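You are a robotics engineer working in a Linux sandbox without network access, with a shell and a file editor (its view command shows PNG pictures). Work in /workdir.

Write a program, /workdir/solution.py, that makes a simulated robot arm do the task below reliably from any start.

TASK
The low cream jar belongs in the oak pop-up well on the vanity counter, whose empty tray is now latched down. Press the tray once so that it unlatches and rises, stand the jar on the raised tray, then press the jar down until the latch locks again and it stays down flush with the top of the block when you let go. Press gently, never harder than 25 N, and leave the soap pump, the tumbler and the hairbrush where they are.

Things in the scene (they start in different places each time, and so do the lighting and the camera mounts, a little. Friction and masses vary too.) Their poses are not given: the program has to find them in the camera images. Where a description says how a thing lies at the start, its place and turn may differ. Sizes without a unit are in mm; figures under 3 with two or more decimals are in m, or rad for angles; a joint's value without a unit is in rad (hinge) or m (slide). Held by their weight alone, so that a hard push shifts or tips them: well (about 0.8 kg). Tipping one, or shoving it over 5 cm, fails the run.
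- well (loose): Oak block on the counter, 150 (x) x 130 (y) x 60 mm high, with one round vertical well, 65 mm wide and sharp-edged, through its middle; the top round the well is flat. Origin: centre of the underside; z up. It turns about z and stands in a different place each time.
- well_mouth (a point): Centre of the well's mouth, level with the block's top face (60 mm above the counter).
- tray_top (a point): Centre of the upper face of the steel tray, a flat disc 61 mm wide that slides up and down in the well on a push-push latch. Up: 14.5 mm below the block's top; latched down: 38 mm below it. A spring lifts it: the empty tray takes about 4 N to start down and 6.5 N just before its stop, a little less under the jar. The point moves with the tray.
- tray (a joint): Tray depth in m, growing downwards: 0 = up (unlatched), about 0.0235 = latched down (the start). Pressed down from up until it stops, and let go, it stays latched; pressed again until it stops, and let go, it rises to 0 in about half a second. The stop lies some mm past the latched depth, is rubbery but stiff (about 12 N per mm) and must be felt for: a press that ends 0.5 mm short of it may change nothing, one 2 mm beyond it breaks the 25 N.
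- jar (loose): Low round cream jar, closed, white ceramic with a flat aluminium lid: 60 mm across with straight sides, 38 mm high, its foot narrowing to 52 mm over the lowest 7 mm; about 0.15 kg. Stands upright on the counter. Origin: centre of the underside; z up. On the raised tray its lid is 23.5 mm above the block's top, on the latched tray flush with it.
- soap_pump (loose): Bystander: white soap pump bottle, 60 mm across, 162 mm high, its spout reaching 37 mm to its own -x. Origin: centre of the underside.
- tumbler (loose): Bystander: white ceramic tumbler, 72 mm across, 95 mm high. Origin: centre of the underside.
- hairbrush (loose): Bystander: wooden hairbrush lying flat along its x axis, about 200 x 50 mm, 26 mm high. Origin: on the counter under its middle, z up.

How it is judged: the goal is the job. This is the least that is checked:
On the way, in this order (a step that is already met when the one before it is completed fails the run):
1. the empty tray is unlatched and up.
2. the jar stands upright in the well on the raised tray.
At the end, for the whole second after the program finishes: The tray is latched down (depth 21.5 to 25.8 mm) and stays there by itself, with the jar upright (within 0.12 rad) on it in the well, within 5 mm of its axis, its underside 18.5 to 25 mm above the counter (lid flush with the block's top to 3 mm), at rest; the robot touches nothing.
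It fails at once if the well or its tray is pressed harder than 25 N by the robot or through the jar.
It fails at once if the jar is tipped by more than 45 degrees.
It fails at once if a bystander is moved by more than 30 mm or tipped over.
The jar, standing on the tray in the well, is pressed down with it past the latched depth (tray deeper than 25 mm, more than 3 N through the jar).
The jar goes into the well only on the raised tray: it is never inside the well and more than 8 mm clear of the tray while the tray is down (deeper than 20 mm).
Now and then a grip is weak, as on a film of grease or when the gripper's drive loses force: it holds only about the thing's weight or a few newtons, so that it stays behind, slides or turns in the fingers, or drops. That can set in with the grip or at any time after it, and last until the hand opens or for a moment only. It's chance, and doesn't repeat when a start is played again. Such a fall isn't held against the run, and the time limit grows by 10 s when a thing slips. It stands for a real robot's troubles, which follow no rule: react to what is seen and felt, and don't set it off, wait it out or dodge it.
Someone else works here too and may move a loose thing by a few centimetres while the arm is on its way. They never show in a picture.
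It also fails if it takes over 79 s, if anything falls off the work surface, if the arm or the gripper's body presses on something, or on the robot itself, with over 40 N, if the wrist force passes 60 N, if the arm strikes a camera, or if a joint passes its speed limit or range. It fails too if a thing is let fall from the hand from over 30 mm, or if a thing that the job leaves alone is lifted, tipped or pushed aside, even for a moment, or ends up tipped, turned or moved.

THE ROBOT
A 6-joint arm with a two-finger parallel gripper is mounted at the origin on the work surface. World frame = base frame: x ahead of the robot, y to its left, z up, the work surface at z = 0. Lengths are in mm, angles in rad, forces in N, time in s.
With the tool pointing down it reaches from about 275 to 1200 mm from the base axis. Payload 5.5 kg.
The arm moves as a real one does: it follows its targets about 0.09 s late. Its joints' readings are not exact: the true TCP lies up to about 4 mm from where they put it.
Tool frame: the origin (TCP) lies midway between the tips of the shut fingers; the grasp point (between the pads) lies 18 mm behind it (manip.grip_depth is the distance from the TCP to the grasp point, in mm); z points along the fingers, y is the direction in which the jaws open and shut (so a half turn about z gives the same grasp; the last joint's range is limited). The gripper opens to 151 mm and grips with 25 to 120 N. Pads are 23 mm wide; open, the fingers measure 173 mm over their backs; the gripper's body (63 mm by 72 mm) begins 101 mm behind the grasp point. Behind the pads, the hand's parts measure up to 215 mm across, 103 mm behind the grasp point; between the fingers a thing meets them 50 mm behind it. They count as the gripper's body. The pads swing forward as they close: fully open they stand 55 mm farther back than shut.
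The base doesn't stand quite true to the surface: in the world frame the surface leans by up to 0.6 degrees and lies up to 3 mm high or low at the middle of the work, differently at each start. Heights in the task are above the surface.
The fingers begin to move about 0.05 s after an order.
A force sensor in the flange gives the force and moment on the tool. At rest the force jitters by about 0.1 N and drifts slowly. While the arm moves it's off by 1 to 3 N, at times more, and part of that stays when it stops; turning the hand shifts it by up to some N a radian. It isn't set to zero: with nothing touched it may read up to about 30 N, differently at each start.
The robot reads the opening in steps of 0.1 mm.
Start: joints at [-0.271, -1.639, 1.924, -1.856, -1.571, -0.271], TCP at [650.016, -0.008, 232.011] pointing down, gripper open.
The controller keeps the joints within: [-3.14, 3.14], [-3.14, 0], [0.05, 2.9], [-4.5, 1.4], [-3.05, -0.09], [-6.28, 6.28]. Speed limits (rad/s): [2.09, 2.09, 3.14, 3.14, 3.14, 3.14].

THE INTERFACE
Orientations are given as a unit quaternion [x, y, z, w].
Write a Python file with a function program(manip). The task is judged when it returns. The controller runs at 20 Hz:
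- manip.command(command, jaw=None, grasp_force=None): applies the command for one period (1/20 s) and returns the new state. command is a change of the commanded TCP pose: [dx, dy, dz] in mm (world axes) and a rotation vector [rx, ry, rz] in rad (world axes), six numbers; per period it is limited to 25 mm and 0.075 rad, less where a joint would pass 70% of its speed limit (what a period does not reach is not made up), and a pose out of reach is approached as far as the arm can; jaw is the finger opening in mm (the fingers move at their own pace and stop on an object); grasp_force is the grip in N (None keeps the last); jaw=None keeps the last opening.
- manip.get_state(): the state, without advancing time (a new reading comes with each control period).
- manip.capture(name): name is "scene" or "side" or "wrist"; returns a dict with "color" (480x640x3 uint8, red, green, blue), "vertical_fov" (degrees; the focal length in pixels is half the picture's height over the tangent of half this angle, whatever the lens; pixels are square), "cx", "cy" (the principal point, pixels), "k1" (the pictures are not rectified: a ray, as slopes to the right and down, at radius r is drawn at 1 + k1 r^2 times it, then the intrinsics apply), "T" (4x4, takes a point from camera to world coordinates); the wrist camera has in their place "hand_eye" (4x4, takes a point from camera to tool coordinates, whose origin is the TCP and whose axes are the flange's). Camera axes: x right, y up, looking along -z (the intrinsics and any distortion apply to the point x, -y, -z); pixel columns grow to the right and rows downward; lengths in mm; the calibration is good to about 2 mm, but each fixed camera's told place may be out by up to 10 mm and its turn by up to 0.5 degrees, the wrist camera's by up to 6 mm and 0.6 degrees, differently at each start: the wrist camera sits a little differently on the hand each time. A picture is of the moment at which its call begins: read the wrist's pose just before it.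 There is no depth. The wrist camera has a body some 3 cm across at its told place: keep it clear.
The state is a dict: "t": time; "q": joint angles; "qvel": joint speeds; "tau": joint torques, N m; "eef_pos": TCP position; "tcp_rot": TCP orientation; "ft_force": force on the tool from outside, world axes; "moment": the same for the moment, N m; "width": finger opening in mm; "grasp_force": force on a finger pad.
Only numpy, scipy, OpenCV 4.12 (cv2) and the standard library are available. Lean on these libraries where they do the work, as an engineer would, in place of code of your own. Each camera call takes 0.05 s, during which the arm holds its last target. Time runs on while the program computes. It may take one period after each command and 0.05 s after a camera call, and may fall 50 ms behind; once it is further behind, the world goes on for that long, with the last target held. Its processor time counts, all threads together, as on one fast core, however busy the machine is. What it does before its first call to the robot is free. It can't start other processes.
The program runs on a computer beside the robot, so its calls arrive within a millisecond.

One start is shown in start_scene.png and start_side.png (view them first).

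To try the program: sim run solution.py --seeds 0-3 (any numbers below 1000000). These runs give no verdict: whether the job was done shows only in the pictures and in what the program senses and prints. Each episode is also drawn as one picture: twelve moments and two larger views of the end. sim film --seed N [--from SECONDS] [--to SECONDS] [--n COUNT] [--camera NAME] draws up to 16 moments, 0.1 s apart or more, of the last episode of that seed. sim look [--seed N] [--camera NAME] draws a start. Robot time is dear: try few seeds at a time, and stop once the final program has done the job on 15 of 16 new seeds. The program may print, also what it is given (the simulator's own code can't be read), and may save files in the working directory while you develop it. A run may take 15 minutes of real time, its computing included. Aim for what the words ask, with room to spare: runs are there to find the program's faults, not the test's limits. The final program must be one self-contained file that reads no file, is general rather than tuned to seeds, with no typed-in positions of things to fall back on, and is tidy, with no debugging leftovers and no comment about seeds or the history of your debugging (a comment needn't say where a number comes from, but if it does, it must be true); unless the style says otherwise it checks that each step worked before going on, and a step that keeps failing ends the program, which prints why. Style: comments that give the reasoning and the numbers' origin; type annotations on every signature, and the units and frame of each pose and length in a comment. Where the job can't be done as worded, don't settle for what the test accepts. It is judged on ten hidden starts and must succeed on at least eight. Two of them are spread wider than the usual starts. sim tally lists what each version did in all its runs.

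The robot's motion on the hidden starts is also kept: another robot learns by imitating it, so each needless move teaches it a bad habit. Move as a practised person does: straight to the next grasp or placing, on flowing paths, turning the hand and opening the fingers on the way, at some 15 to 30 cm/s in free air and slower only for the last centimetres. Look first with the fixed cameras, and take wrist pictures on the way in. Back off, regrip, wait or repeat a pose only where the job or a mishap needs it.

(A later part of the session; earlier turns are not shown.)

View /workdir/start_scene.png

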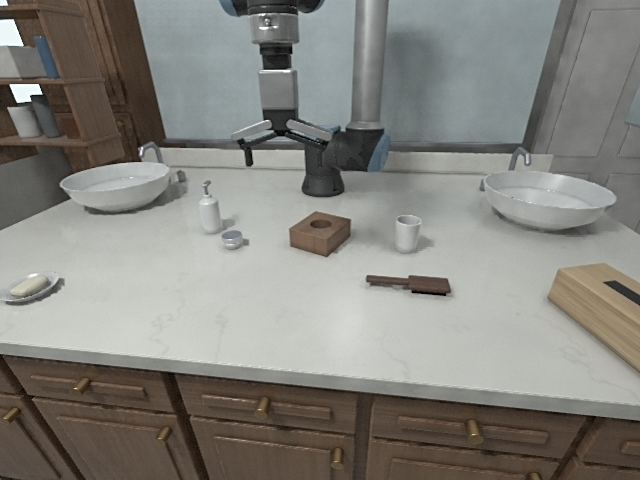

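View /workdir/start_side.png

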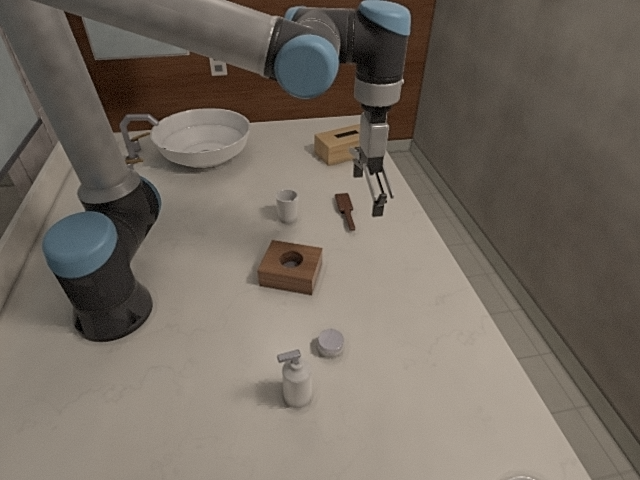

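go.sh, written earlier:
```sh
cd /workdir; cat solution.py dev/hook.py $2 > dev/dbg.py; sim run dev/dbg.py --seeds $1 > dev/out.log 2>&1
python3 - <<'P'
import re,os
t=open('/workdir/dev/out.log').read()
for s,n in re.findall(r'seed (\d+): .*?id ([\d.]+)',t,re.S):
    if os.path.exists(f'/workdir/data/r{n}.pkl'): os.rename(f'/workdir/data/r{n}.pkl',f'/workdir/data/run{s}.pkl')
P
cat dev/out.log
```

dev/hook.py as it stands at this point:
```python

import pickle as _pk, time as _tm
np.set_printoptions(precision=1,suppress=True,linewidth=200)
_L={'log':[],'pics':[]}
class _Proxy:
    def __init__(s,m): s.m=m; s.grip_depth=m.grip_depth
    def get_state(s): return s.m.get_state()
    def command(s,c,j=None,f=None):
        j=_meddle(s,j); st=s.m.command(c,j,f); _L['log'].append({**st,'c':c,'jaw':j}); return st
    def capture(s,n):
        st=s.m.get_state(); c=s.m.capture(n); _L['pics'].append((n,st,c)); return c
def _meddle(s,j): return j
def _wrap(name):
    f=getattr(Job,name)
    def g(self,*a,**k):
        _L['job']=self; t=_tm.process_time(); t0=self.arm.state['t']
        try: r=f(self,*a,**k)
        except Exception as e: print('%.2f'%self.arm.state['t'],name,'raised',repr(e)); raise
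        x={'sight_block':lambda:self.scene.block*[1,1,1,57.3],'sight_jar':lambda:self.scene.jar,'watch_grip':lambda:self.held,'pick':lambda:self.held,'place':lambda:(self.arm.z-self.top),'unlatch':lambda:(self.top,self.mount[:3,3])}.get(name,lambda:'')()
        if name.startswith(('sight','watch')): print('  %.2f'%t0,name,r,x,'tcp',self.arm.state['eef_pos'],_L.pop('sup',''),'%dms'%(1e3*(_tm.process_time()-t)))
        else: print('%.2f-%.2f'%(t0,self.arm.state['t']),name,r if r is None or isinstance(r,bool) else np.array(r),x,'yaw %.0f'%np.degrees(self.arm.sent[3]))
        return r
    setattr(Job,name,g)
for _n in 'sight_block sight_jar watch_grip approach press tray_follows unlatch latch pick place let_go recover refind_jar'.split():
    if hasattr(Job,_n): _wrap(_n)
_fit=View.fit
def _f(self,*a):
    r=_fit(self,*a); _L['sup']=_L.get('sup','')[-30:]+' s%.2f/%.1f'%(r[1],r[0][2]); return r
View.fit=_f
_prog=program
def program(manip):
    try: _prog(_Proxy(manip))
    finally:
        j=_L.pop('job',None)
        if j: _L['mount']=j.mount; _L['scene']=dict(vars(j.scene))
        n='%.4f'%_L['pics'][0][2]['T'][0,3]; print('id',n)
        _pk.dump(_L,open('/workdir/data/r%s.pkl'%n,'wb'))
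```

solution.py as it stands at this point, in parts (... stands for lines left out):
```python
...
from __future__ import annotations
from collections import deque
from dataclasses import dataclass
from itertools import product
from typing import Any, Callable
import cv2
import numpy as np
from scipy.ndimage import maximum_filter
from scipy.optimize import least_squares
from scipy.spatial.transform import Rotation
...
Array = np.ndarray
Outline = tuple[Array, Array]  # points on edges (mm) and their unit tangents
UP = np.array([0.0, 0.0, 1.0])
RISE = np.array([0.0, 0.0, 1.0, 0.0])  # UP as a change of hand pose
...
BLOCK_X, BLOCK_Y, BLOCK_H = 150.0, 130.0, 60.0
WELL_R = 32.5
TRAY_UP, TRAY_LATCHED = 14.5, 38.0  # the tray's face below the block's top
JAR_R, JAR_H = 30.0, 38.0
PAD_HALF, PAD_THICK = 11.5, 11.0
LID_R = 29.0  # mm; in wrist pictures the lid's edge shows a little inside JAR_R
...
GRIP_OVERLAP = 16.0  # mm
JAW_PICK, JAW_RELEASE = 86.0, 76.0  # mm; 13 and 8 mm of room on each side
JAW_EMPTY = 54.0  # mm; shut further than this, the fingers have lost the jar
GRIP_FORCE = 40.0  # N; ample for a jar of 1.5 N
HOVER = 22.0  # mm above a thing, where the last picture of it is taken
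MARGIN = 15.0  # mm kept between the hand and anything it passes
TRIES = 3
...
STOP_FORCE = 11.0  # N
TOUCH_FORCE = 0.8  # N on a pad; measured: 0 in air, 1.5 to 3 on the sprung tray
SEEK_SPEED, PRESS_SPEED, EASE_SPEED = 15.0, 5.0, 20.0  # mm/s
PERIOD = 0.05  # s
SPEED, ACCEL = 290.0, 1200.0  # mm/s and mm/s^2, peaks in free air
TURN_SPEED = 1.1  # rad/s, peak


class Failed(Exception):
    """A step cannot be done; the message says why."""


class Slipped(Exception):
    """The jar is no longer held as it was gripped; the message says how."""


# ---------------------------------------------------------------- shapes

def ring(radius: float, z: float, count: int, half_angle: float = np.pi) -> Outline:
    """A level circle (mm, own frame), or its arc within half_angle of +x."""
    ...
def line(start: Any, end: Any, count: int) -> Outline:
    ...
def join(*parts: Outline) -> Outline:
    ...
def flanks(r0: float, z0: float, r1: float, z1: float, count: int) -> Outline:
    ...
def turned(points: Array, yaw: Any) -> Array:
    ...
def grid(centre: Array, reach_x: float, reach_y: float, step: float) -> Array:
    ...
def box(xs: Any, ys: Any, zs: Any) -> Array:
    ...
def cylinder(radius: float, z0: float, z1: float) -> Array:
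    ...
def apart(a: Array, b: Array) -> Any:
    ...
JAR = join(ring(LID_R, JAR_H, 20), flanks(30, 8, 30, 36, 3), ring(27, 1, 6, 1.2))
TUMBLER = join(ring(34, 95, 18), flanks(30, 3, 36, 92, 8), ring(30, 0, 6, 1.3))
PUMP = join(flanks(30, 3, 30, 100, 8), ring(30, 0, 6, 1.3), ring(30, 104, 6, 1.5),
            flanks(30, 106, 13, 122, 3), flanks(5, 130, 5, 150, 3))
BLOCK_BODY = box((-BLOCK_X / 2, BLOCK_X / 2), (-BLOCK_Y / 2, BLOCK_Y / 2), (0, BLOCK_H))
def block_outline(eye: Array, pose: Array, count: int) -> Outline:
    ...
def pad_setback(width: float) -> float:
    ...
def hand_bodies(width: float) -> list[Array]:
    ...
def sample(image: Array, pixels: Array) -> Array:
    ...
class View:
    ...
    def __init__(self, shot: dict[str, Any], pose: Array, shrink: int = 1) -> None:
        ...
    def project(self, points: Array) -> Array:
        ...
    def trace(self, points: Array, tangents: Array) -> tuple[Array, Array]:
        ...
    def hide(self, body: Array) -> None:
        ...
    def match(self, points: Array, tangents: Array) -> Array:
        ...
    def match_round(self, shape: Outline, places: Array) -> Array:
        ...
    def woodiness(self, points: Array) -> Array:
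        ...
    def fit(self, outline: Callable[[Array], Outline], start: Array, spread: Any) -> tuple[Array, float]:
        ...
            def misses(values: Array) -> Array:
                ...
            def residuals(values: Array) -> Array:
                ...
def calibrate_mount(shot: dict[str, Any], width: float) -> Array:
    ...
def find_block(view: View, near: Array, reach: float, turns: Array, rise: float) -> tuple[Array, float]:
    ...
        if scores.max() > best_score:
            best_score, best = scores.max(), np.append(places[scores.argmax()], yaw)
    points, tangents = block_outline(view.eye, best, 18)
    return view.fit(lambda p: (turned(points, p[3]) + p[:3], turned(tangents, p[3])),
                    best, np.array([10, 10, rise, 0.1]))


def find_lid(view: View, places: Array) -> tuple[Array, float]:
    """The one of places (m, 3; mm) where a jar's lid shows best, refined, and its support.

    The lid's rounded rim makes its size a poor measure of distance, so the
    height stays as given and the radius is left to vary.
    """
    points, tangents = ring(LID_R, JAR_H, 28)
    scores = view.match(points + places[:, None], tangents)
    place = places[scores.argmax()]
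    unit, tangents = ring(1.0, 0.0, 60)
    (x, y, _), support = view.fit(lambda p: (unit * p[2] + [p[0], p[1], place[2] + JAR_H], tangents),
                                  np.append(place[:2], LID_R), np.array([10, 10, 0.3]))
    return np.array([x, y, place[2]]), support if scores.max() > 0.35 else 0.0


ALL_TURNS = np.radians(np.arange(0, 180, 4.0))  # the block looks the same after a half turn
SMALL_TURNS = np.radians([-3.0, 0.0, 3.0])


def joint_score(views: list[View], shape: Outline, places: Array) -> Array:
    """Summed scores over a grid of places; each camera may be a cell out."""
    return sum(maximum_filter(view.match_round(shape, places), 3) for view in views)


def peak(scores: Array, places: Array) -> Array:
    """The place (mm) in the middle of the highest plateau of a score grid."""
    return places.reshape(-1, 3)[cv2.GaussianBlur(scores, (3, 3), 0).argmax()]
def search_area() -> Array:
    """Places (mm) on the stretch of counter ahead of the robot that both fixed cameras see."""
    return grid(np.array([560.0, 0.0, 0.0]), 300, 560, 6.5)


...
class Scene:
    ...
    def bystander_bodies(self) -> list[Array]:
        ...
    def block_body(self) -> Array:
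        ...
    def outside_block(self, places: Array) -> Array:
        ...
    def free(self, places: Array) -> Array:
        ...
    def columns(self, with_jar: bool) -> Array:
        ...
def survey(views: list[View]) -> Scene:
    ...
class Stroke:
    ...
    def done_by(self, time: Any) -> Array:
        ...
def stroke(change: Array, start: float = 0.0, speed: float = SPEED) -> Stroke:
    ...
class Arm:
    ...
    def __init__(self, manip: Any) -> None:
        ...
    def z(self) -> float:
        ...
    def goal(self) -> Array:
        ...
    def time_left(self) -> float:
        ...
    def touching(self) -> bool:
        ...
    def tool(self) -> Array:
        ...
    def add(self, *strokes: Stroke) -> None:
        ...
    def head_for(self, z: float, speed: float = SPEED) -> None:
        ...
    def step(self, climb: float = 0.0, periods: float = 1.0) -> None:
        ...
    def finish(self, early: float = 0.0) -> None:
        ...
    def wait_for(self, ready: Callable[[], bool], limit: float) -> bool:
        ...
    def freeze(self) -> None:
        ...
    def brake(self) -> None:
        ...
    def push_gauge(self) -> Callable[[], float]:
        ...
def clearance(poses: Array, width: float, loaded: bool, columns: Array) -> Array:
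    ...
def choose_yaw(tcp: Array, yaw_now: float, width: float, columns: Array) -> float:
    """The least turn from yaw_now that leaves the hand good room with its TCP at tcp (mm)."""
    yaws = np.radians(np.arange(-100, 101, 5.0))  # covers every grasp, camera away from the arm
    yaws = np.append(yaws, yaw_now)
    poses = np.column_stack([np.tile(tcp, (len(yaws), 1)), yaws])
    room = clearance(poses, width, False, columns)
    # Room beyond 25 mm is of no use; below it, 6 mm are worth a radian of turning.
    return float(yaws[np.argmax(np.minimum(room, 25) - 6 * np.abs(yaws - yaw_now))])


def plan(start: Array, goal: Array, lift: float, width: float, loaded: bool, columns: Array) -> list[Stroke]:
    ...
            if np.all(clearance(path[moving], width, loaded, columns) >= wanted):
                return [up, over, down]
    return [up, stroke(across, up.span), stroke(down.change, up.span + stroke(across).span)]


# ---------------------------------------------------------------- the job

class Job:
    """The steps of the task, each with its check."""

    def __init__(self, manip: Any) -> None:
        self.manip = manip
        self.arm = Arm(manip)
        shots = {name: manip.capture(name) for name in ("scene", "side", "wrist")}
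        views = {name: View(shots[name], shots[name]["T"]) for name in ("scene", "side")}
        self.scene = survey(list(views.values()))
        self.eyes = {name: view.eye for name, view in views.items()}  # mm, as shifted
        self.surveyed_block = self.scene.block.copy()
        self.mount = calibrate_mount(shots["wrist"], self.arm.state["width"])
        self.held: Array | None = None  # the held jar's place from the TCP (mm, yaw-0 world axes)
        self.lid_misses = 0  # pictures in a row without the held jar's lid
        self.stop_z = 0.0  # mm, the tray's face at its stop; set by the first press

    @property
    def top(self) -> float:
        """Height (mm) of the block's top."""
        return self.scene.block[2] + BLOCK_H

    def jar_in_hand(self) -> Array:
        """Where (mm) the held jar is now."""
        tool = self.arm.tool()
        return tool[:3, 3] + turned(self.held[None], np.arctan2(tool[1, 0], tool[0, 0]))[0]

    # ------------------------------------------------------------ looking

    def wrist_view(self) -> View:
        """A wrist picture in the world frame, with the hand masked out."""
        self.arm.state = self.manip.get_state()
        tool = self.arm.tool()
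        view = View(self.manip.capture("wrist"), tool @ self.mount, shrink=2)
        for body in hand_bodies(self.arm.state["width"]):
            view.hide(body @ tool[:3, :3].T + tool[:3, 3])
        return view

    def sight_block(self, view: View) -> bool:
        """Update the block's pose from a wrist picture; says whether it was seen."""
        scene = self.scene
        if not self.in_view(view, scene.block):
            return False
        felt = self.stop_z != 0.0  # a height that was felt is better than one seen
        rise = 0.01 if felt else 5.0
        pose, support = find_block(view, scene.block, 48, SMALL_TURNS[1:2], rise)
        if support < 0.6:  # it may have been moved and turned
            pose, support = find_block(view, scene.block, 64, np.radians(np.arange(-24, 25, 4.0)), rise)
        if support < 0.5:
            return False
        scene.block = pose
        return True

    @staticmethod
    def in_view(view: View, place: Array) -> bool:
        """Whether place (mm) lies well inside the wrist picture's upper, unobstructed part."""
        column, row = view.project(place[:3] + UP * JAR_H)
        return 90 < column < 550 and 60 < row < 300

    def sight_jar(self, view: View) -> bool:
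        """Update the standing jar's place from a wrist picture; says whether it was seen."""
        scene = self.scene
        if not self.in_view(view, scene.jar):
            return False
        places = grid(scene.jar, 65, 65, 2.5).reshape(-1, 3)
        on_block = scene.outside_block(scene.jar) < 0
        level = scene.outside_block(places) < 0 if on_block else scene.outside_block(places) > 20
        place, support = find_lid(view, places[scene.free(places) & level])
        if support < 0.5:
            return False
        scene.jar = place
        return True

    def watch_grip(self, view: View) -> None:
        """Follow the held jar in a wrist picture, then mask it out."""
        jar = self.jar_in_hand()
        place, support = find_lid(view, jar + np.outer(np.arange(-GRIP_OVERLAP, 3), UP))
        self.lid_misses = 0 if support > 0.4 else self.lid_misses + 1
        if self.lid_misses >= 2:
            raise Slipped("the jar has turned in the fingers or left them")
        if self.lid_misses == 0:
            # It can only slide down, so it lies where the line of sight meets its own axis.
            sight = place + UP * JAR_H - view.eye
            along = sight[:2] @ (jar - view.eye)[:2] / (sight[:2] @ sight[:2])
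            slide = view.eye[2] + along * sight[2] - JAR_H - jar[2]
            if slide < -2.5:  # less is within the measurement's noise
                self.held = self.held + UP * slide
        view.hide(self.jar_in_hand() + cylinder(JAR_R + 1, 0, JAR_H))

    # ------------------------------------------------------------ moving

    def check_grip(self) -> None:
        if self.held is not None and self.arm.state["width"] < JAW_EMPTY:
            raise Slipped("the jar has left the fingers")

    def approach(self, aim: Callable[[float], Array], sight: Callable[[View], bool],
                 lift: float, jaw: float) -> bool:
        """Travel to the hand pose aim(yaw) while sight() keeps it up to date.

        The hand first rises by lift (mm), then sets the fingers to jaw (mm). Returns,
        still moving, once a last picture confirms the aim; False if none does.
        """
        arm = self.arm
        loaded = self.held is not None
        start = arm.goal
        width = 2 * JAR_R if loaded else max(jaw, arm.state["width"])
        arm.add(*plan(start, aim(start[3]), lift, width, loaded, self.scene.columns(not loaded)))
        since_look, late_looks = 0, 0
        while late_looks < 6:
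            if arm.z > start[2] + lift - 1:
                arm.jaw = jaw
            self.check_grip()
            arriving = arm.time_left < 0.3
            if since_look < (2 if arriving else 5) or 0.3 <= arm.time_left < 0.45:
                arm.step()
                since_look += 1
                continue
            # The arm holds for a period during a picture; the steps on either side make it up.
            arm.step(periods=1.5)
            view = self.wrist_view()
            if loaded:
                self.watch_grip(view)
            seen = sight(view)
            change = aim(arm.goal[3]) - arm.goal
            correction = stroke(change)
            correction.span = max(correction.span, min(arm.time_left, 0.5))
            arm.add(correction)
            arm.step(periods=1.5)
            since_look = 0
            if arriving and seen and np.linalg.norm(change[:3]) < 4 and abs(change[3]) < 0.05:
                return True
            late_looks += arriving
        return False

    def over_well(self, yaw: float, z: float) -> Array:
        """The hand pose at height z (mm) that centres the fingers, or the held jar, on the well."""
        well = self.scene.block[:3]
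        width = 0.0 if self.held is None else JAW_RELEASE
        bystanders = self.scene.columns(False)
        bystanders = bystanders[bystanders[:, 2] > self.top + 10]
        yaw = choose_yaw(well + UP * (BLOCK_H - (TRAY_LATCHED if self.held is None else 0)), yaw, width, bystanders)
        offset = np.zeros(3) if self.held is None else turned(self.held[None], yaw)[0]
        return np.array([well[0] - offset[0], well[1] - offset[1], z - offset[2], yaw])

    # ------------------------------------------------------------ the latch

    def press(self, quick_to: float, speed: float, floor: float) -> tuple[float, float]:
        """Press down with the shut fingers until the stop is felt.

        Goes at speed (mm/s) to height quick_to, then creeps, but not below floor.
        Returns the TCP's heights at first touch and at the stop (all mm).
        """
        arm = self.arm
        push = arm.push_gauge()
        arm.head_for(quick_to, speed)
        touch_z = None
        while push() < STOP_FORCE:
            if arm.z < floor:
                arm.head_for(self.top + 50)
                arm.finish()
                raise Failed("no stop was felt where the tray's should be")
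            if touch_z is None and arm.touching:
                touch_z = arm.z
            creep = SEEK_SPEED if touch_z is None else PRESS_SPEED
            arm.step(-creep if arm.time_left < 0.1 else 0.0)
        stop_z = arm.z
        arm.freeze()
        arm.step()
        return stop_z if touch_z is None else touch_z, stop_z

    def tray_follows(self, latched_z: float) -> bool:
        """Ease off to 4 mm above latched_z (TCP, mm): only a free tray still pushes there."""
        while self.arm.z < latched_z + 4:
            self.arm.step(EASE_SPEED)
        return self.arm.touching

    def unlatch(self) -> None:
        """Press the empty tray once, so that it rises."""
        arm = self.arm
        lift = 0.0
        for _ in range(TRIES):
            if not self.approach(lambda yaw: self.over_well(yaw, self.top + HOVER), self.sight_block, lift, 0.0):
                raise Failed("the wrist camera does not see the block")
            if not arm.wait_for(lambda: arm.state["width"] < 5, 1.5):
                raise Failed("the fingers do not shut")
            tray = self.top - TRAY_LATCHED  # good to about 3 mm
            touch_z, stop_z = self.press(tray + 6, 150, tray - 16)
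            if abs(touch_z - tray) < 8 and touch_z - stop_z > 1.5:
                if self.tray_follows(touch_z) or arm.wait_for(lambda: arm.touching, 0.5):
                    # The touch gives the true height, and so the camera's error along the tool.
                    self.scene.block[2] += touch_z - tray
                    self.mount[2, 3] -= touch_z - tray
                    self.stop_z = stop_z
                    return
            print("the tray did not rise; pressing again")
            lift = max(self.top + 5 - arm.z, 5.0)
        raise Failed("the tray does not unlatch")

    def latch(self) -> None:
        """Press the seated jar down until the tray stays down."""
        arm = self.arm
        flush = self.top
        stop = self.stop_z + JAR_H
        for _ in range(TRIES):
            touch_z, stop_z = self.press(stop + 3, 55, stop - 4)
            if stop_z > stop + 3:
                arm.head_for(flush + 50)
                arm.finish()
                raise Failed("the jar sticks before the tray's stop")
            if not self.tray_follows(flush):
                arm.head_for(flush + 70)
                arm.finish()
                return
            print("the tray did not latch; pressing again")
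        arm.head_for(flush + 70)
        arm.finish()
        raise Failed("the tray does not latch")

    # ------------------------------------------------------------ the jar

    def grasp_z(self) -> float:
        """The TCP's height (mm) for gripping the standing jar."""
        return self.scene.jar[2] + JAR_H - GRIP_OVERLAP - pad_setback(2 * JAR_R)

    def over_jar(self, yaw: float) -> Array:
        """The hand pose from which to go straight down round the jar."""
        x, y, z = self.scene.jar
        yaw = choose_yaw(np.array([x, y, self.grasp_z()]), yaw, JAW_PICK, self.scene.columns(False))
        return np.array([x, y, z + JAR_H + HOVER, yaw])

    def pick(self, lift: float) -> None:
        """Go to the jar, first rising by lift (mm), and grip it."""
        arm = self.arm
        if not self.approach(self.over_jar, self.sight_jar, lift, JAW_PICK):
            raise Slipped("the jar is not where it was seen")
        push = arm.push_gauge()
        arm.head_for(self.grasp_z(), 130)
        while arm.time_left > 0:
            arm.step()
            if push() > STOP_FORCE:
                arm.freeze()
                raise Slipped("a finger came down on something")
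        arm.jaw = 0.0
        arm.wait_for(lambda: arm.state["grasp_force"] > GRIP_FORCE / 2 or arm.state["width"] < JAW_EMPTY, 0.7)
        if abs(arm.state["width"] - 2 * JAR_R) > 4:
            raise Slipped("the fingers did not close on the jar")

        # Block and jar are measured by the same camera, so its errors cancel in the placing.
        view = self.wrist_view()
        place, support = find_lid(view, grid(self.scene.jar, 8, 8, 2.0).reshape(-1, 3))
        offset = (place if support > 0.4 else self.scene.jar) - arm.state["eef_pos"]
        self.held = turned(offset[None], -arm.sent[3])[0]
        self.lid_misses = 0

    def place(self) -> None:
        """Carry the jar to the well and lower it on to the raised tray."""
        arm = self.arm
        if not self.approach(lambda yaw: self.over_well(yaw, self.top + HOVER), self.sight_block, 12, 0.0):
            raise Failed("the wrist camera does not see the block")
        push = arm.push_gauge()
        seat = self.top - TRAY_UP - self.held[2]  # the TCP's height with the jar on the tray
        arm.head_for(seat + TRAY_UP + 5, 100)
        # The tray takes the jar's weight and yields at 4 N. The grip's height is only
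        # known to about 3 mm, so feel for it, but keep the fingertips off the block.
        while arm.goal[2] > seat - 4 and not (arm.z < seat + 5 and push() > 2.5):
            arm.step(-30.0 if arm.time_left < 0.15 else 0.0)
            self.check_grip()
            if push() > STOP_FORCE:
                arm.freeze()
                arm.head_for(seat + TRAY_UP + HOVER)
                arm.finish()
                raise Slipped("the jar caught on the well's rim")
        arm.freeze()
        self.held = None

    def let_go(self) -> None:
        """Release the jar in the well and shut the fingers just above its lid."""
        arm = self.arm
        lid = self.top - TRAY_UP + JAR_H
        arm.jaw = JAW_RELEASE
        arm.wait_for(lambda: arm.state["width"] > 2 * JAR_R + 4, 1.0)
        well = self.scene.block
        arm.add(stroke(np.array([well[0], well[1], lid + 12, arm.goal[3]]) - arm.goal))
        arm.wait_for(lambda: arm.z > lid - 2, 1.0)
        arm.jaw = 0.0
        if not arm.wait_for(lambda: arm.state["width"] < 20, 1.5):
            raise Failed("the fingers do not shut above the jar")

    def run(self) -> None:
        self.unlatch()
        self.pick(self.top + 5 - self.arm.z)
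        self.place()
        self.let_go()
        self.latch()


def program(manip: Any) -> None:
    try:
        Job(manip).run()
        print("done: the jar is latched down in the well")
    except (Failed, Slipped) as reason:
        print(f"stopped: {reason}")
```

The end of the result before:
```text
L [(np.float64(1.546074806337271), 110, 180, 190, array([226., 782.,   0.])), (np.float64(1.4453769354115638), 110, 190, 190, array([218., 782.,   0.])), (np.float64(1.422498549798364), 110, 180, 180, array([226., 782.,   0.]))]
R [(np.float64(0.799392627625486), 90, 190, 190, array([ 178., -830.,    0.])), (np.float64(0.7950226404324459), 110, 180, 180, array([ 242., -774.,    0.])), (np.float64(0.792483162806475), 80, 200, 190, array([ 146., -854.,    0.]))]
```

```bash
cd /workdir; python3 - <<'E'
s=open('solution.py').read()
a=s.index('def find_lid('); b=s.index('ALL_TURNS =')
s=s[:a]+'''def find_lid(view: View, places: Array, tilts: Any = ()) -> tuple[Array, float, bool]:
    """Where among places (m, 3; mm) a jar's lid shows best, level or at one of tilts.

    tilts are rotation vectors (rad) about the lid's centre. Returns the refined
    place, its support, and whether the lid is tilted. The lid's rounded rim makes
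    its size a poor measure of distance, so the height stays as given.
    """
    lids = places + UP * JAR_H
    unit, tangents = ring(1.0, 0.0, 60)
    turns = Rotation.from_rotvec([np.zeros(3), *tilts])
    scores = np.array([view.match(turn.apply(unit[::2]) * LID_R + lids[:, None], turn.apply(tangents[::2]))
                       for turn in turns])
    scores[1:] -= 0.1  # a tilt must be clearly the better explanation
    which, where = np.unravel_index(scores.argmax(), scores.shape)
    unit, tangents, lid = turns[int(which)].apply(unit), turns[int(which)].apply(tangents), lids[where]
    (x, y, _), support = view.fit(lambda p: (unit * p[2] + [p[0], p[1], lid[2]], tangents),
                                  np.append(lid[:2], LID_R), np.array([10, 10, 0.3]))
    return np.array([x, y, lid[2] - JAR_H]), support if scores.max() > 0.3 else 0.0, bool(which)


'''+s[b:]
s=s.replace('''SMALL_TURNS = np.radians([-3.0, 0.0, 3.0])
''','''SMALL_TURNS = np.radians([-3.0, 0.0, 3.0])
WIDE_TURNS = np.radians(np.arange(-28, 29, 4.0))
# A jar with one side of its foot on the tray and the other on the rim leans 0.25 to 0.55 rad.
RIM_TILTS = np.vstack([ring(angle, 0.0, 10)[0] for angle in (0.3, 0.45)])
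''')
s=s.replace('''    # Room beyond 25 mm is of no use; below it, 6 mm are worth a radian of turning.
    return float(yaws[np.argmax(np.minimum(room, 25) - 6 * np.abs(yaws - yaw_now))])''','''    # Room beyond 25 mm is of no use. Any turn must gain 2 mm, and 6 mm more per radian.
    turn = np.abs(yaws - yaw_now)
    return float(yaws[np.argmax(np.minimum(room, 25) - 6 * turn - 2 * (turn > 0))])''')
s=s.replace("300, 560, 6.5)","300, 580, 6.5)")
s=s.replace('''    """The jar is no longer held as it was gripped; the message says how."""''','''    """The jar is not where, or not as, it should be; the message says how."""''')
s=s.replace("Slipped","Mishap")
a=s.index('class Job:')
s=s[:a]+'''class Job:
    """The steps of the task, each with its check."""

    def __init__(self, manip: Any) -> None:
        self.manip = manip
        self.arm = Arm(manip)
        shots = [manip.capture(name) for name in FIXED_CAMERAS]
        self.mount = calibrate_mount(manip.capture("wrist"), self.arm.state["width"])
        views = [View(shot, shot["T"]) for shot in shots]
        self.scene = survey(views)
        self.eyes = [view.eye for view in views]  # the fixed cameras' corrected places (mm)
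        self.stop_z: float | None = None  # mm, the tray's face at its stop, once felt
        self.held: Array | None = None  # mm, the held jar's place from the TCP, at yaw 0
        self.home = self.scene.jar  # mm, where the jar last stood on the counter
        self.mistaken: list[Array] = []  # mm, places wrongly taken for the jar's

    @property
    def top(self) -> float:
        """Height (mm) of the block's top."""
        return self.scene.block[2] + BLOCK_H

    @property
    def seat(self) -> Array:
        """The jar's place (mm) on the raised tray."""
        return self.scene.block[:3] + UP * (BLOCK_H - TRAY_UP)

    # ------------------------------------------------------------ looking

    def look(self, name: str) -> View:
        """A picture in the world frame, with the hand masked out."""
        self.arm.state = self.manip.get_state()
        tool = self.arm.tool()
        shot = self.manip.capture(name)
        if name == "wrist":
            view = View(shot, tool @ self.mount, shrink=2)
        else:
            view = View(shot, shot["T"])
            view.eye = self.eyes[FIXED_CAMERAS.index(name)]
        for body in hand_bodies(self.arm.state["width"]):
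            view.hide(body @ tool[:3, :3].T + tool[:3, 3])
        return view

    def in_sight(self, place: Array) -> bool:
        """Whether the wrist camera would show a thing at place (mm) clear of the hand."""
        x, y, z, _ = np.linalg.solve(self.arm.tool() @ self.mount, np.append(place[:3] + UP * JAR_H, 1))
        return abs(x / z) < 0.6 and -0.15 < y / -z < 0.45  # slopes to the side and up

    def align_fixed_cameras(self) -> None:
        """Shift the fixed cameras, and what they saw, to put the block where the hand found it."""
        scene = self.scene
        shifts = []
        for i, name in enumerate(FIXED_CAMERAS):
            pose, support = find_block(self.look(name), scene.block, 28, np.zeros(1), 0.01)
            shifts.append((scene.block - pose)[:3] if support > 0.5 else np.zeros(3))
            self.eyes[i] = self.eyes[i] + shifts[-1]
            self.arm.step(EASE_SPEED)
        shift = np.append(np.mean(shifts, axis=0)[:2], scene.block[2])
        scene.jar, scene.pump, scene.tumbler, scene.brush = (
            places + shift for places in (scene.jar, scene.pump, scene.tumbler, scene.brush))

    def sight_block(self, view: View) -> bool:
        """Update the block's pose from a wrist picture; says whether it was seen."""
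        if self.held is not None:
            self.watch_grip(view)
        rise = 5.0 if self.stop_z is None else 0.01  # a felt height is better than a seen one
        pose, support = find_block(view, self.scene.block, 48, np.zeros(1), rise)
        if support < 0.6:  # someone may have moved and turned it
            pose, support = find_block(view, self.scene.block, 64, WIDE_TURNS, rise)
        if support > 0.5:
            self.scene.block = pose
        return support > 0.5

    def sight_jar(self, view: View) -> bool:
        """Update the standing jar's place from a wrist picture; says whether it was seen."""
        scene = self.scene
        if apart(scene.jar, self.seat) < WELL_R:
            place, support, _ = self.find_in_well(view)
        else:
            places = grid(scene.jar, 65, 65, 2.5).reshape(-1, 3)  # someone may have moved it
            outside = scene.outside_block(places)
            level = outside > 20 if scene.outside_block(scene.jar) > 0 else outside < 0
            place, support, _ = find_lid(view, places[scene.free(places) & level])
        if support > 0.5:
            scene.jar = place
        return support > 0.5

    def find_in_well(self, view: View) -> tuple[Array, float, bool]:
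        """As find_lid, for a jar that is seated or leans on the well's rim."""
        place, support, tilted = find_lid(view, grid(self.seat, 16, 16, 2.0).reshape(-1, 3), RIM_TILTS)
        if tilted:  # leaning raises the lid's centre by about 6 mm
            place, support, _ = find_lid(view, grid(place + UP * 6, 6, 6, 2.0).reshape(-1, 3), RIM_TILTS)
        return place, support, tilted

    def watch_grip(self, view: View) -> None:
        """Follow the held jar in a wrist picture, then mask it out."""
        tool = self.arm.tool()
        jar = tool[:3, 3] + turned(self.held[None], np.arctan2(tool[1, 0], tool[0, 0]))[0]
        # Between the pads it can slide down, or turn about the line that joins them.
        place, support, tilted = find_lid(view, jar + np.outer(np.arange(-GRIP_OVERLAP, 8), UP),
                                          np.outer([-0.3, 0.25, 0.4, 0.55], tool[:3, 1]))
        slide = 0.0
        if support > 0.5:
            if tilted:
                raise Mishap("the jar has turned in the fingers")
            sight = place + UP * JAR_H - view.eye  # the lid is where this line meets the jar's axis
            along = sight[:2] @ (jar - view.eye)[:2] / (sight[:2] @ sight[:2])
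            slide = view.eye[2] + along * sight[2] - JAR_H - jar[2]
        if slide < -2.5:  # less may be noise
            self.held = self.held + UP * slide
        view.hide(jar + cylinder(JAR_R + 1, min(slide, 0.0), JAR_H))

    def refind_jar(self, places: Array) -> None:
        """Look for the jar over a grid of places (mm): on the counter, the block or the tray."""
        scene = self.scene
        outside = scene.outside_block(places)
        in_well = apart(places, self.seat) < 14
        places = places.copy()
        places[..., 2] = np.select([in_well, outside < 0], [self.seat[2], self.top], scene.block[2])
        possible = in_well | (outside > 20) | ((outside < 0) & (apart(places, self.seat) > WELL_R))
        for wrong in self.mistaken:
            possible &= apart(places, wrong) > 25
        views = [self.look(name) for name in (*FIXED_CAMERAS, "wrist")]
        for view, body in product(views, scene.bystander_bodies()):
            view.hide(body)
        # The well's mouth is as round as the lid, but a lid does not look like wood.
        wood = sum(view.woodiness(places + UP * JAR_H) for view in views[:2]) * (outside < 0)
        scene.jar = peak((joint_score(views, JAR, places) - wood / 2) * possible * scene.free(places), places)

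    # ------------------------------------------------------------ moving

    def holding(self) -> bool:
        return self.arm.state["width"] > JAW_EMPTY and self.arm.state["grasp_force"] > 0.1

    def check_grip(self) -> None:
        if self.held is not None and not self.holding():
            raise Mishap("the jar has left the fingers")

    def set_off(self, goal: Array, lift: float, jaw: float) -> None:
        """Queue a clear path to the hand pose goal that starts with a lift (mm); jaw in mm."""
        loaded = self.held is not None
        width = max(jaw, self.arm.state["width"])
        self.arm.add(*plan(self.arm.goal, goal, lift, width, loaded, self.scene.columns(not loaded)))

    def approach(self, thing: Array, aim: Callable[[float], Array], sight: Callable[[View], bool],
                 lift: float, jaw: float) -> bool:
        """Travel to the hand pose aim(yaw) over the thing at a place (mm) that sight() updates.

        The hand first rises by lift (mm), then sets the fingers to jaw (mm). Returns,
        still moving, once a last picture confirms the aim; False if none does.
        """
        arm = self.arm
        free_z = arm.goal[2] + lift - 1
        self.set_off(aim(arm.goal[3]), lift, jaw)
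        since_look, late_looks = 0, 0
        while late_looks < 6:
            if arm.z > free_z:
                arm.jaw = jaw
            self.check_grip()
            arriving = arm.time_left < 0.3
            due = since_look >= 2 if arriving else since_look >= 4 and arm.time_left > 0.45
            if not (due and (arriving or self.in_sight(thing))):
                arm.step()
                since_look += 1
                continue
            # The arm holds for a period during a picture; the steps on either side make it up.
            arm.step(periods=1.5)
            seen = sight(self.look("wrist"))
            change = aim(arm.goal[3]) - arm.goal
            correction = stroke(change)
            correction.span = max(correction.span, min(arm.time_left, 0.5))
            arm.add(correction)
            arm.step(periods=1.5)
            if arriving and seen and np.linalg.norm(change[:3]) < 4 and abs(change[3]) < 0.05:
                return True
            since_look, late_looks = 0, late_looks + arriving
        return False

    def over_well(self, yaw: float) -> Array:
        """The hand pose that holds the shut fingertips, or the jar, just above the well."""
        columns = self.scene.columns(False)
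        bystanders = columns[columns[:, 2] > self.top + 10]
        if self.held is None:
            yaw = choose_yaw(self.scene.block[:3] + UP * (BLOCK_H - TRAY_LATCHED), yaw, 0.0, bystanders)
            offset = np.zeros(3)
        else:
            yaw = choose_yaw(self.scene.block[:3] + UP * BLOCK_H, yaw, JAW_RELEASE, bystanders)
            offset = turned(self.held[None], yaw)[0]
        return np.append(self.scene.block[:3] + UP * (BLOCK_H + HOVER) - offset, yaw)

    def approach_well(self, lift: float) -> None:
        """Travel to just above the well, first rising by lift (mm)."""
        if not self.approach(self.scene.block, self.over_well, self.sight_block, lift, 0.0):
            raise Failed("the wrist camera does not see the block")

    def withdraw(self, z: float) -> None:
        """Rise straight to height z (mm), if not there yet, and stop."""
        self.arm.head_for(max(z, self.arm.goal[2]))
        self.arm.finish()

    # ------------------------------------------------------------ the latch

    def press(self, quick_to: float, speed: float, touch_by: float, stop_by: float) -> tuple[float, float] | None:
        """Press down with the shut fingers until the stop is felt.

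        Goes at up to speed (mm/s) to quick_to, then creeps. Returns the heights of the first
        touch and of the stop, or None if they do not come by touch_by and stop_by.
        All heights are the TCP's, in mm.
        """
        arm = self.arm
        push = arm.push_gauge()
        arm.head_for(quick_to, speed)
        touch_z = None
        while push() < STOP_FORCE:
            if touch_z is None and arm.touching:
                touch_z = arm.z
            if arm.z < (touch_by if touch_z is None else stop_by):
                arm.freeze()
                return None
            creep = SEEK_SPEED if touch_z is None else PRESS_SPEED
            arm.step(-creep if arm.time_left < 0.1 else 0.0)
        stop_z = arm.z
        arm.freeze()
        arm.step()  # the lagging arm sinks a little further into the stop
        return stop_z if touch_z is None else touch_z, stop_z

    def tray_follows(self, latched_z: float) -> bool:
        """Ease off to 4 mm above latched_z (TCP, mm): only a free tray still pushes there."""
        while self.arm.z < latched_z + 4:
            self.arm.step(EASE_SPEED)
        return self.arm.touching

    def unlatch(self) -> None:
        """Press the empty tray once, so that it rises."""
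        arm = self.arm
        for attempt in range(TRIES):
            self.approach_well(max(self.top + 5 - arm.z, 5.0) if attempt else 0.0)
            if not arm.wait_for(lambda: arm.state["width"] < 30, 1.5):
                raise Failed("the fingers do not shut")
            tray = self.top - TRAY_LATCHED  # as seen: in trials up to 4 mm too low
            felt = self.press(tray + 8, 150, tray - 8, tray - 16)
            if felt and felt[0] < tray + 12 and felt[0] - felt[1] > 1.5:  # a spring, then a stop
                touch_z, stop_z = felt
                if self.tray_follows(touch_z) or arm.wait_for(lambda: arm.touching, 0.5):
                    # The touch gives the true height, and so the camera's error along the tool.
                    self.scene.block[2] += touch_z - tray
                    self.mount[2, 3] -= touch_z - tray
                    self.stop_z = stop_z
                    return
            print("the tray did not rise")
        self.withdraw(self.top + 50)
        raise Failed("the tray does not unlatch")

    def latch(self) -> None:
        """Press the seated jar down until the tray stays down."""
        stop = self.stop_z + JAR_H  # the stop is where it was, one jar higher
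        for _ in range(TRIES):
            felt = self.press(stop + 3, 55, self.seat[2] + JAR_H - 10, stop - 4)
            if felt is None or felt[1] > stop + 3:
                raise Mishap("the jar does not go down with the tray")
            if not self.tray_follows(self.top):
                self.withdraw(self.top + 60)
                return
            print("the tray did not latch")
        self.withdraw(self.top + 60)
        raise Failed("the tray does not latch")

    # ------------------------------------------------------------ the jar

    def grasp_z(self) -> float:
        """The TCP's height (mm) for gripping the standing jar."""
        return self.scene.jar[2] + JAR_H - GRIP_OVERLAP - pad_setback(2 * JAR_R)

    def over_jar(self, yaw: float) -> Array:
        """The hand pose from which to go straight down round the jar."""
        x, y, z = self.scene.jar
        columns = self.scene.columns(False)
        beside = columns[columns[:, 2] > z + JAR_H / 2]  # not what it stands on
        yaw = choose_yaw(np.array([x, y, self.grasp_z()]), yaw, JAW_PICK, beside)
        return np.array([x, y, z + JAR_H + HOVER, yaw])

    def pick(self, lift: float) -> None:
        """Go to the jar, first rising by lift (mm), and grip it."""
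        arm, scene = self.arm, self.scene
        if not self.approach(scene.jar, self.over_jar, self.sight_jar, lift, JAW_PICK):
            self.mistaken.append(scene.jar)
            raise Mishap("no upright jar is where it was expected")
        if not arm.wait_for(lambda: arm.state["width"] > JAW_PICK - 8, 1.0):
            raise Failed("the fingers do not open")
        push = arm.push_gauge()
        arm.head_for(self.grasp_z(), 130)
        while arm.time_left > 0:
            arm.step()
            if push() > STOP_FORCE:
                arm.freeze()
                raise Mishap("a finger came down on something")
        arm.jaw = 0.0
        arm.wait_for(lambda: arm.state["width"] < 2 * JAR_R + 1, 0.6)
        if not arm.wait_for(self.holding, 0.15) or arm.state["width"] > 2 * JAR_R + 4:
            raise Mishap("the fingers did not close on the jar")

        # Block and jar are measured by the same camera, so its errors cancel in the placing.
        place, support, _ = find_lid(self.look("wrist"), grid(scene.jar, 8, 8, 2.0).reshape(-1, 3))
        if support > 0.5:
            scene.jar = place
        self.held = turned((scene.jar - arm.state["eef_pos"])[None], -arm.sent[3])[0]
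        if scene.outside_block(scene.jar) > 0:
            self.home = scene.jar

    def lower_jar(self, surface: float, slow_from: float) -> None:
        """Stand the held jar on a surface (height, mm), slowly for the last slow_from (mm)."""
        arm = self.arm
        push = arm.push_gauge()
        rest = surface - self.held[2]  # the TCP's height when the jar stands
        arm.head_for(rest + slow_from, 100)
        # The tray takes the jar's weight and yields at 4 N. The grip's height is only
        # known to about 3 mm, so feel for it, but keep the fingertips off the block.
        while arm.goal[2] > rest - 4 and not (arm.z < rest + 5 and push() > 2.5):
            arm.step(-30.0 if arm.time_left < 0.15 else 0.0)
            self.check_grip()
            if push() > STOP_FORCE:
                break
        arm.freeze()

    def release(self) -> None:
        self.held, self.arm.jaw = None, JAW_RELEASE
        if not self.arm.wait_for(lambda: self.arm.state["width"] > 2 * JAR_R + 4, 1.0):
            raise Failed("the fingers do not open")

    def place(self) -> None:
        """Carry the jar to the well and stand it on the raised tray."""
        self.approach_well(12.0)
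        self.lower_jar(self.seat[2], TRAY_UP + 5)
        if self.arm.z + self.held[2] > self.seat[2] + 8:
            raise Mishap("the jar caught on the well's rim")
        self.release()

    def shut_over_lid(self) -> None:
        """Bring the shut fingertips just above the seated jar's lid, checking it on the way."""
        arm = self.arm
        lid = self.seat[2] + JAR_H
        goal = np.append(self.seat + UP * (JAR_H + 12), arm.goal[3])
        if apart(goal, arm.goal) > 10:  # after a mishap the hand may be elsewhere
            self.set_off(goal, 0.0, JAW_RELEASE)
        else:
            arm.add(stroke(goal - arm.goal))
        arm.wait_for(lambda: arm.z > lid - 2 and arm.time_left < 0.2, 4.0)
        arm.jaw = 0.0
        arm.step()
        view = self.look("wrist")
        _, support, tilted = self.find_in_well(view)
        if tilted and support > 0.5:
            raise Mishap("the jar leans in the well")
        view.hide(self.seat + cylinder(JAR_R + 3, TRAY_UP, JAR_H))
        self.sight_block(view)
        arm.add(stroke(np.append(self.seat[:2] - arm.goal[:2], [0.0, 0.0])))
        if not arm.wait_for(lambda: arm.state["width"] < 25 and arm.time_left < 0.1, 1.5):
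            raise Failed("the fingers do not shut above the jar")

    def put_back(self) -> None:
        """Stand a badly held jar on the counter again, where it rights itself when let go."""
        arm = self.arm
        self.scene.jar = self.home
        yaw = self.over_jar(arm.goal[3])[3]
        goal = np.append(self.home + UP * HOVER - turned(self.held[None], yaw)[0], yaw)
        self.set_off(goal, max(self.top + 5 - self.held[2] - arm.z, 0.0), 0.0)
        arm.wait_for(lambda: arm.time_left < 0.15 or not self.holding(), 10.0)
        try:
            self.check_grip()
            self.lower_jar(self.home[2], 12)
        except Mishap as reason:
            print(reason)
            arm.brake()

    def recover(self) -> bool:
        """Free the hand and find the jar again; says whether it is seated in the well."""
        arm, scene = self.arm, self.scene
        arm.brake()
        if self.held is not None and self.holding():
            self.put_back()
        lost = not self.mistaken or self.mistaken[-1] is not scene.jar  # else it was never here
        if arm.z < self.top + 5 and arm.state["width"] < JAW_EMPTY:
            self.withdraw(arm.z + 20)  # shut fingers may be down between things
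        self.release()
        arm.jaw = JAW_PICK
        near_block = scene.outside_block(arm.goal) < 2 * JAR_R
        self.withdraw((self.top if near_block else scene.block[2]) + JAR_H + HOVER)
        arm.wait_for(lambda: arm.state["width"] > JAW_PICK - 2, 0.6)
        self.refind_jar(grid(arm.goal, 160, 160, 4.0) if lost else search_area())
        if apart(scene.jar, self.seat) > WELL_R:
            return False
        place, support, tilted = self.find_in_well(self.look("wrist"))
        return support > 0.5 and not tilted and apart(place, self.seat) < 5

    def run(self) -> None:
        self.unlatch()
        self.align_fixed_cameras()
        lift, seated = self.top + 5 - self.arm.z, False
        for _ in range(TRIES + 1):
            try:
                if not seated:
                    self.pick(lift)
                    self.place()
                self.shut_over_lid()
                self.latch()
                return
            except Mishap as reason:
                print(reason)
                lift, seated = 0.0, self.recover()
        raise Failed("the jar could not be seated in the well")


def program(manip: Any) -> None:
    try:
        Job(manip).run()
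        print("done: the jar is latched down in the well")
    except Failed as reason:
        print(f"stopped: {reason}")
'''
s=s.replace("TRIES = 3\n",'TRIES = 3\nFIXED_CAMERAS = ("scene", "side")\n')
open('solution.py','w').write(s)
h=open('dev/hook.py').read()
h=h.replace("let_go recover","shut_over_lid put_back align_fixed_cameras recover").replace("'pick':lambda","'refind_jar':lambda:self.scene.jar,'align_fixed_cameras':lambda:(self.scene.jar,self.scene.pump,self.scene.tumbler),'pick':lambda")
open('dev/hook.py','w').write(h)
E
bash dev/go.sh 0,2,3,5 || true
```

```text
seed 0: ran (14.49 s, 0.74 s of it while the program computed)
  peaks (forces smoothed over 0.04 s; joint_speed as a share of its limit): {'wrist_N': 13.51, 'joint_speed': 0.3}
  printed:
      1.14 sight_block True [585.5  75.3  -2.8 146.6] tcp [638.   11.7 228.8] s0.74/-3.6 s0.99/0.0 s0.98/0.0 s0.89/-2.8 12ms
      1.59 sight_block True [586.5  73.7  -2.3 146.5] tcp [584.2  73.4 124.8]  s0.92/-2.3 7ms
    0.00-1.69 approach True  yaw 0
    1.74-3.74 press [22.9 17. ]  yaw 0
    3.74-4.34 tray_follows True  yaw 0
    0.00-4.34 unlatch None (np.float64(60.94509601513773), array([  85.9,  -21.2, -223.1])) yaw 0
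    4.34-4.54 align_fixed_cameras None (array([ 564.2, -167.3,    0.9]), array([538.2, 359.2,   0.9]), array([ 609.7, -264.8,    0.9])) yaw 0
      5.54 sight_jar True [ 565.2 -168.2    0.9] tcp [576.2 -39.9  82.4]  s0.97/0.9 s0.98/0.9 s0.88/29.4 11ms
      6.04 sight_jar True [ 565.9 -168.9    0.9] tcp [ 566.2 -156.5   66.4]  s0.77/28.9 12ms
    4.54-6.14 approach True  yaw -35
    4.54-6.94 pick None [ -0.3   0.3 -16.4] yaw -35
      7.99 watch_grip None [ -0.3   0.3 -16.4] tcp [579.1 -14.9  99.2]  s0.81/29.5 s0.90/29.2 3ms
      7.99 sight_block True [587.3  75.2   0.9 146.4] tcp [579.1 -14.9  99.2]  s0.92/0.9 11ms
      8.39 watch_grip None [ -0.3   0.3 -16.4] tcp [586.3  66.7  99.2]  s0.91/29.6 7ms
      8.39 sight_block True [587.4  74.1   0.9 146.2] tcp [586.3  66.7  99.2]  s0.72/0.9 15ms
    6.94-8.49 approach True  yaw -35
    6.94-9.44 place None 0.6301572694485671 yaw -35
      9.79 sight_block True [587.   74.    0.9 146.3] tcp [587.5  74.   88.9]  s0.98/29.5 s0.82/0.9 8ms
    9.44-10.14 shut_over_lid None  yaw -35
    10.14-12.04 press [81.7 54.8]  yaw -35
    12.04-12.69 tray_follows False  yaw -35
    10.14-13.19 latch None  yaw -35
    done: the jar is latched down in the well
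    id 1348.1731
seed 2: ran (14.57 s, 0.68 s of it while the program computed)
  peaks (forces smoothed over 0.04 s; joint_speed as a share of its limit): {'wrist_N': 12.67, 'joint_speed': 0.31}; upsets: ['jar was moved 19 mm at 5.6 s']
  printed:
      1.52 sight_block False [438.1 -32.3  -0.  153. ] tcp [533.5 -18.2 209.1] .78/-0.0 s0.99/-0.0 s0.43/13.1 s0.43/13.1 85ms
      1.93 sight_block True [424.6 -40.8  -7.  151.2] tcp [446.5 -31.  116. ]  s0.44/-2.2 s0.77/-7.0 67ms
      2.17 sight_block True [424.8 -41.   -6.4 151.3] tcp [430.3 -36.9  79.5]  s0.93/-6.4 8ms
    0.00-2.27 approach True  yaw 0
    2.27-4.12 press [18.8 13.5]  yaw 0
    4.12-4.72 tray_follows True  yaw 0
    0.00-4.72 unlatch None (np.float64(56.83294066694101), array([  87.3,  -21.1, -225.1])) yaw 0
    4.72-4.92 align_fixed_cameras None (array([ 426.5, -249.6,   -3.2]), array([ 628. , -204.1,   -3.2]), array([485. , 348.4,  -3.2])) yaw 0
      5.78 sight_jar True [ 441.4 -262.4   -3.2] tcp [ 425.7 -122.1   79.7]  s0.84/-3.2 s0.99/-3.2 s0.80/29.5 12ms
      6.28 sight_jar True [ 441.8 -261.7   -3.2] tcp [ 439.6 -251.6   62.7]  s0.77/29.1 11ms
    4.92-6.38 approach True  yaw 0
    4.92-7.17 pick None [  0.3  -0.  -16.4] yaw 0
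      7.78 watch_grip None [  0.3  -0.  -16.4] tcp [ 439.1 -224.    87.1]  s0.82/28.8 s0.82/28.9 6ms
      7.78 sight_block True [426.8 -39.1  -3.2 151.1] tcp [ 439.1 -224.    87.1]  s0.76/-3.2 14ms
      8.12 watch_grip None [  0.3  -0.  -16.4] tcp [ 432.5 -129.    95.1]  s1.00/29.5 3ms
      8.12 sight_block True [425.9 -39.3  -3.2 151.3] tcp [ 432.5 -129.    95.1]  s0.89/-3.2 11ms
      8.47 watch_grip None [  0.3  -0.  -16.4] tcp [426.8 -51.1  95. ]  s1.00/29.9 7ms
      8.47 sight_block True [425.5 -40.4  -3.2 151.3] tcp [426.8 -51.1  95. ]  s0.94/-3.2 15ms
    7.17-8.57 approach True  yaw 0
    7.17-9.53 place None 0.6896613323090719 yaw 0
      9.88 sight_block True [429.  -42.9  -3.2 151.1] tcp [425.5 -40.4  84.8]  s1.00/29.7 s0.67/-3.2 8ms
    9.53-10.22 shut_over_lid None  yaw 0
    10.22-12.12 press [77.4 51.1]  yaw 0
    12.12-12.78 tray_follows False  yaw 0
    10.22-13.28 latch None  yaw 0
    done: the jar is latched down in the well
    id 1365.2700
seed 3: ran (14.51 s, 0.66 s of it while the program computed)
  peaks (forces smoothed over 0.04 s; joint_speed as a share of its limit): {'wrist_N': 14.39, 'joint_speed': 0.47}; upsets: ['jar was moved 25 mm at 1.6 s']
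  printed:
      1.46 sight_block True [434.5  57.1  -9.3   5.3] tcp [549.1  25.8 216.5] .95/-4.6 s0.73/-0.0 s0.87/-0.0 s0.93/-9.3 7ms
      1.86 sight_block True [435.6  56.2  -8.2   5.2] tcp [451.   52.3 118.9]  s0.92/-8.2 11ms
    0.00-1.96 approach True  yaw 0
    1.96-3.96 press [17.  11.1]  yaw 0
    3.96-4.56 tray_follows True  yaw 0
    0.00-4.56 unlatch None (np.float64(55.043075179758844), array([  82.6,  -19.9, -222.2])) yaw 0
    4.56-4.76 align_fixed_cameras None (array([ 503.3, -187.2,   -5. ]), array([ 483.8, -310.7,   -5. ]), array([483.8, 326.3,  -5. ])) yaw 0
      5.81 sight_jar True [ 485.8 -166.6   -5. ] tcp [469.4 -64.5  75.9]  s1.00/-5.0 s0.79/-5.0 s0.96/29.6 13ms
      6.16 sight_jar True [ 485.9 -166.9   -5. ] tcp [ 485.1 -142.2   65. ]  s0.69/29.9 7ms
      6.41 sight_jar True [ 486.2 -166.7   -5. ] tcp [ 485.2 -163.9   57.8]  s0.85/29.7 7ms
    4.76-6.51 approach True  yaw 40
    4.76-7.31 pick None [ -0.1   0.4 -16.4] yaw 40
      7.96 watch_grip None [ -0.1   0.4 -31.8] tcp [ 476.1 -119.9   90.4]  s0.41/28.6 s0.85/29.8 4ms
      7.96 sight_block True [436.   56.5  -5.    5.1] tcp [ 476.1 -119.9   90.4]  s0.61/-5.0 12ms
      8.31 watch_grip None [ -0.1   0.4 -49. ] tcp [454.6 -25.6 100.8]  s0.63/29.2 7ms
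      8.31 sight_block True [436.1  55.9  -5.    5.2] tcp [454.6 -25.6 100.8]  s0.86/-5.0 15ms
      8.66 watch_grip None [ -0.1   0.4 -49. ] tcp [438.4  46.1 117. ]  s0.53/29.2 7ms
      8.66 sight_block True [435.8  55.3  -5.    5.2] tcp [438.4  46.1 117. ]  s0.92/-5.0 16ms
    7.31-8.76 approach True  yaw 40
    7.31-9.81 place None 30.161808853763212 yaw 40
      9.86 sight_block False [435.8  55.3  -5.    5.2] tcp [435.9  55.1  85.1]  s0.94/29.5 s0.45/-5.0 s0.45/-5.0 59ms
    9.81-10.21 shut_over_lid None  yaw 40
    10.21-12.06 press [78.3 49.1]  yaw 40
    12.06-12.71 tray_follows False  yaw 40
    10.21-13.21 latch None  yaw 40
    done: the jar is latched down in the well
    id 1361.8761
seed 5: ran (14.2 s, 0.7 s of it while the program computed)
  peaks (forces smoothed over 0.04 s; joint_speed as a share of its limit): {'wrist_N': 14.46, 'joint_speed': 0.31}
  printed:
      1.10 sight_block True [613.1 -33.   -7.2 164.5] tcp [638.5 -10.6 228.9] 0.81/0.3 s0.98/-0.0 s1.00/-0.0 s0.88/-7.2 11ms
      1.55 sight_block True [613.3 -33.3  -7.4 164.6] tcp [613.3 -32.9 121.5]  s0.96/-7.4 7ms
    0.00-1.65 approach True  yaw 0
    1.70-3.65 press [17.9 12.4]  yaw 0
    3.65-4.25 tray_follows True  yaw 0
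    0.00-4.25 unlatch None (np.float64(55.894753759578826), array([  78.6,  -21.5, -227.2])) yaw 0
    4.25-4.45 align_fixed_cameras None (array([ 515.6, -196.5,   -4.1]), array([476.6, 317. ,  -4.1]), array([ 613.1, -248.5,   -4.1])) yaw 0
      5.35 sight_jar False [ 515.6 -196.5   -4.1] tcp [ 562.1 -119.3   76.9]  s0.98/-4.1 s0.99/-4.1 s0.00/29.0 7ms
      5.70 sight_jar True [ 516.7 -192.5   -4.1] tcp [ 521.  -187.7   62.8]  s0.80/29.0 8ms
      5.95 sight_jar True [ 516.2 -192.6   -4.1] tcp [ 516.3 -193.4   56.2]  s0.83/28.7 10ms
    4.45-6.05 approach True  yaw 0
    4.45-6.85 pick None [ -1.7   0.3 -16.4] yaw 0
      7.30 watch_grip None [ -1.7   0.3 -16.4] tcp [ 523.5 -180.5   58.9]  s0.89/30.4 s0.56/34.2 4ms
      7.30 sight_block True [614.9 -33.1  -4.1 164.3] tcp [ 523.5 -180.5   58.9]  s0.63/-4.1 15ms
      7.65 watch_grip None [ -1.7   0.3 -19.7] tcp [ 569.2 -109.    94.4]  s1.00/29.7 3ms
      7.65 sight_block True [614.5 -33.   -4.1 164.5] tcp [ 569.2 -109.    94.4]  s0.92/-4.1 11ms
      8.00 watch_grip None [ -1.7   0.3 -19.7] tcp [611.3 -41.4  95.8]  s1.00/30.4 7ms
      8.00 sight_block True [613.6 -33.1  -4.1 164.5] tcp [611.3 -41.4  95.8]  s0.94/-4.1 15ms
    6.85-8.10 approach True  yaw 0
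    6.85-9.15 place None 0.9067456430283798 yaw 0
      9.50 sight_block True [612.3 -36.9  -4.1 164.7] tcp [614.  -33.2  84. ]  s0.95/29.4 s0.78/-4.1 7ms
    9.15-9.85 shut_over_lid None  yaw 0
    9.85-11.75 press [76.6 50.2]  yaw 0
    11.75-12.40 tray_follows False  yaw 0
    9.85-12.90 latch None  yaw 0
    done: the jar is latched down in the well
    id 1356.4114
seed 0 drawn, picture: /workdir/pics/film_37_0.png
seed 2 drawn, picture: /workdir/pics/film_37_2.png
seed 3 drawn, picture: /workdir/pics/film_37_3.png
seed 5 drawn, picture: /workdir/pics/film_37_5.png
4 run
```

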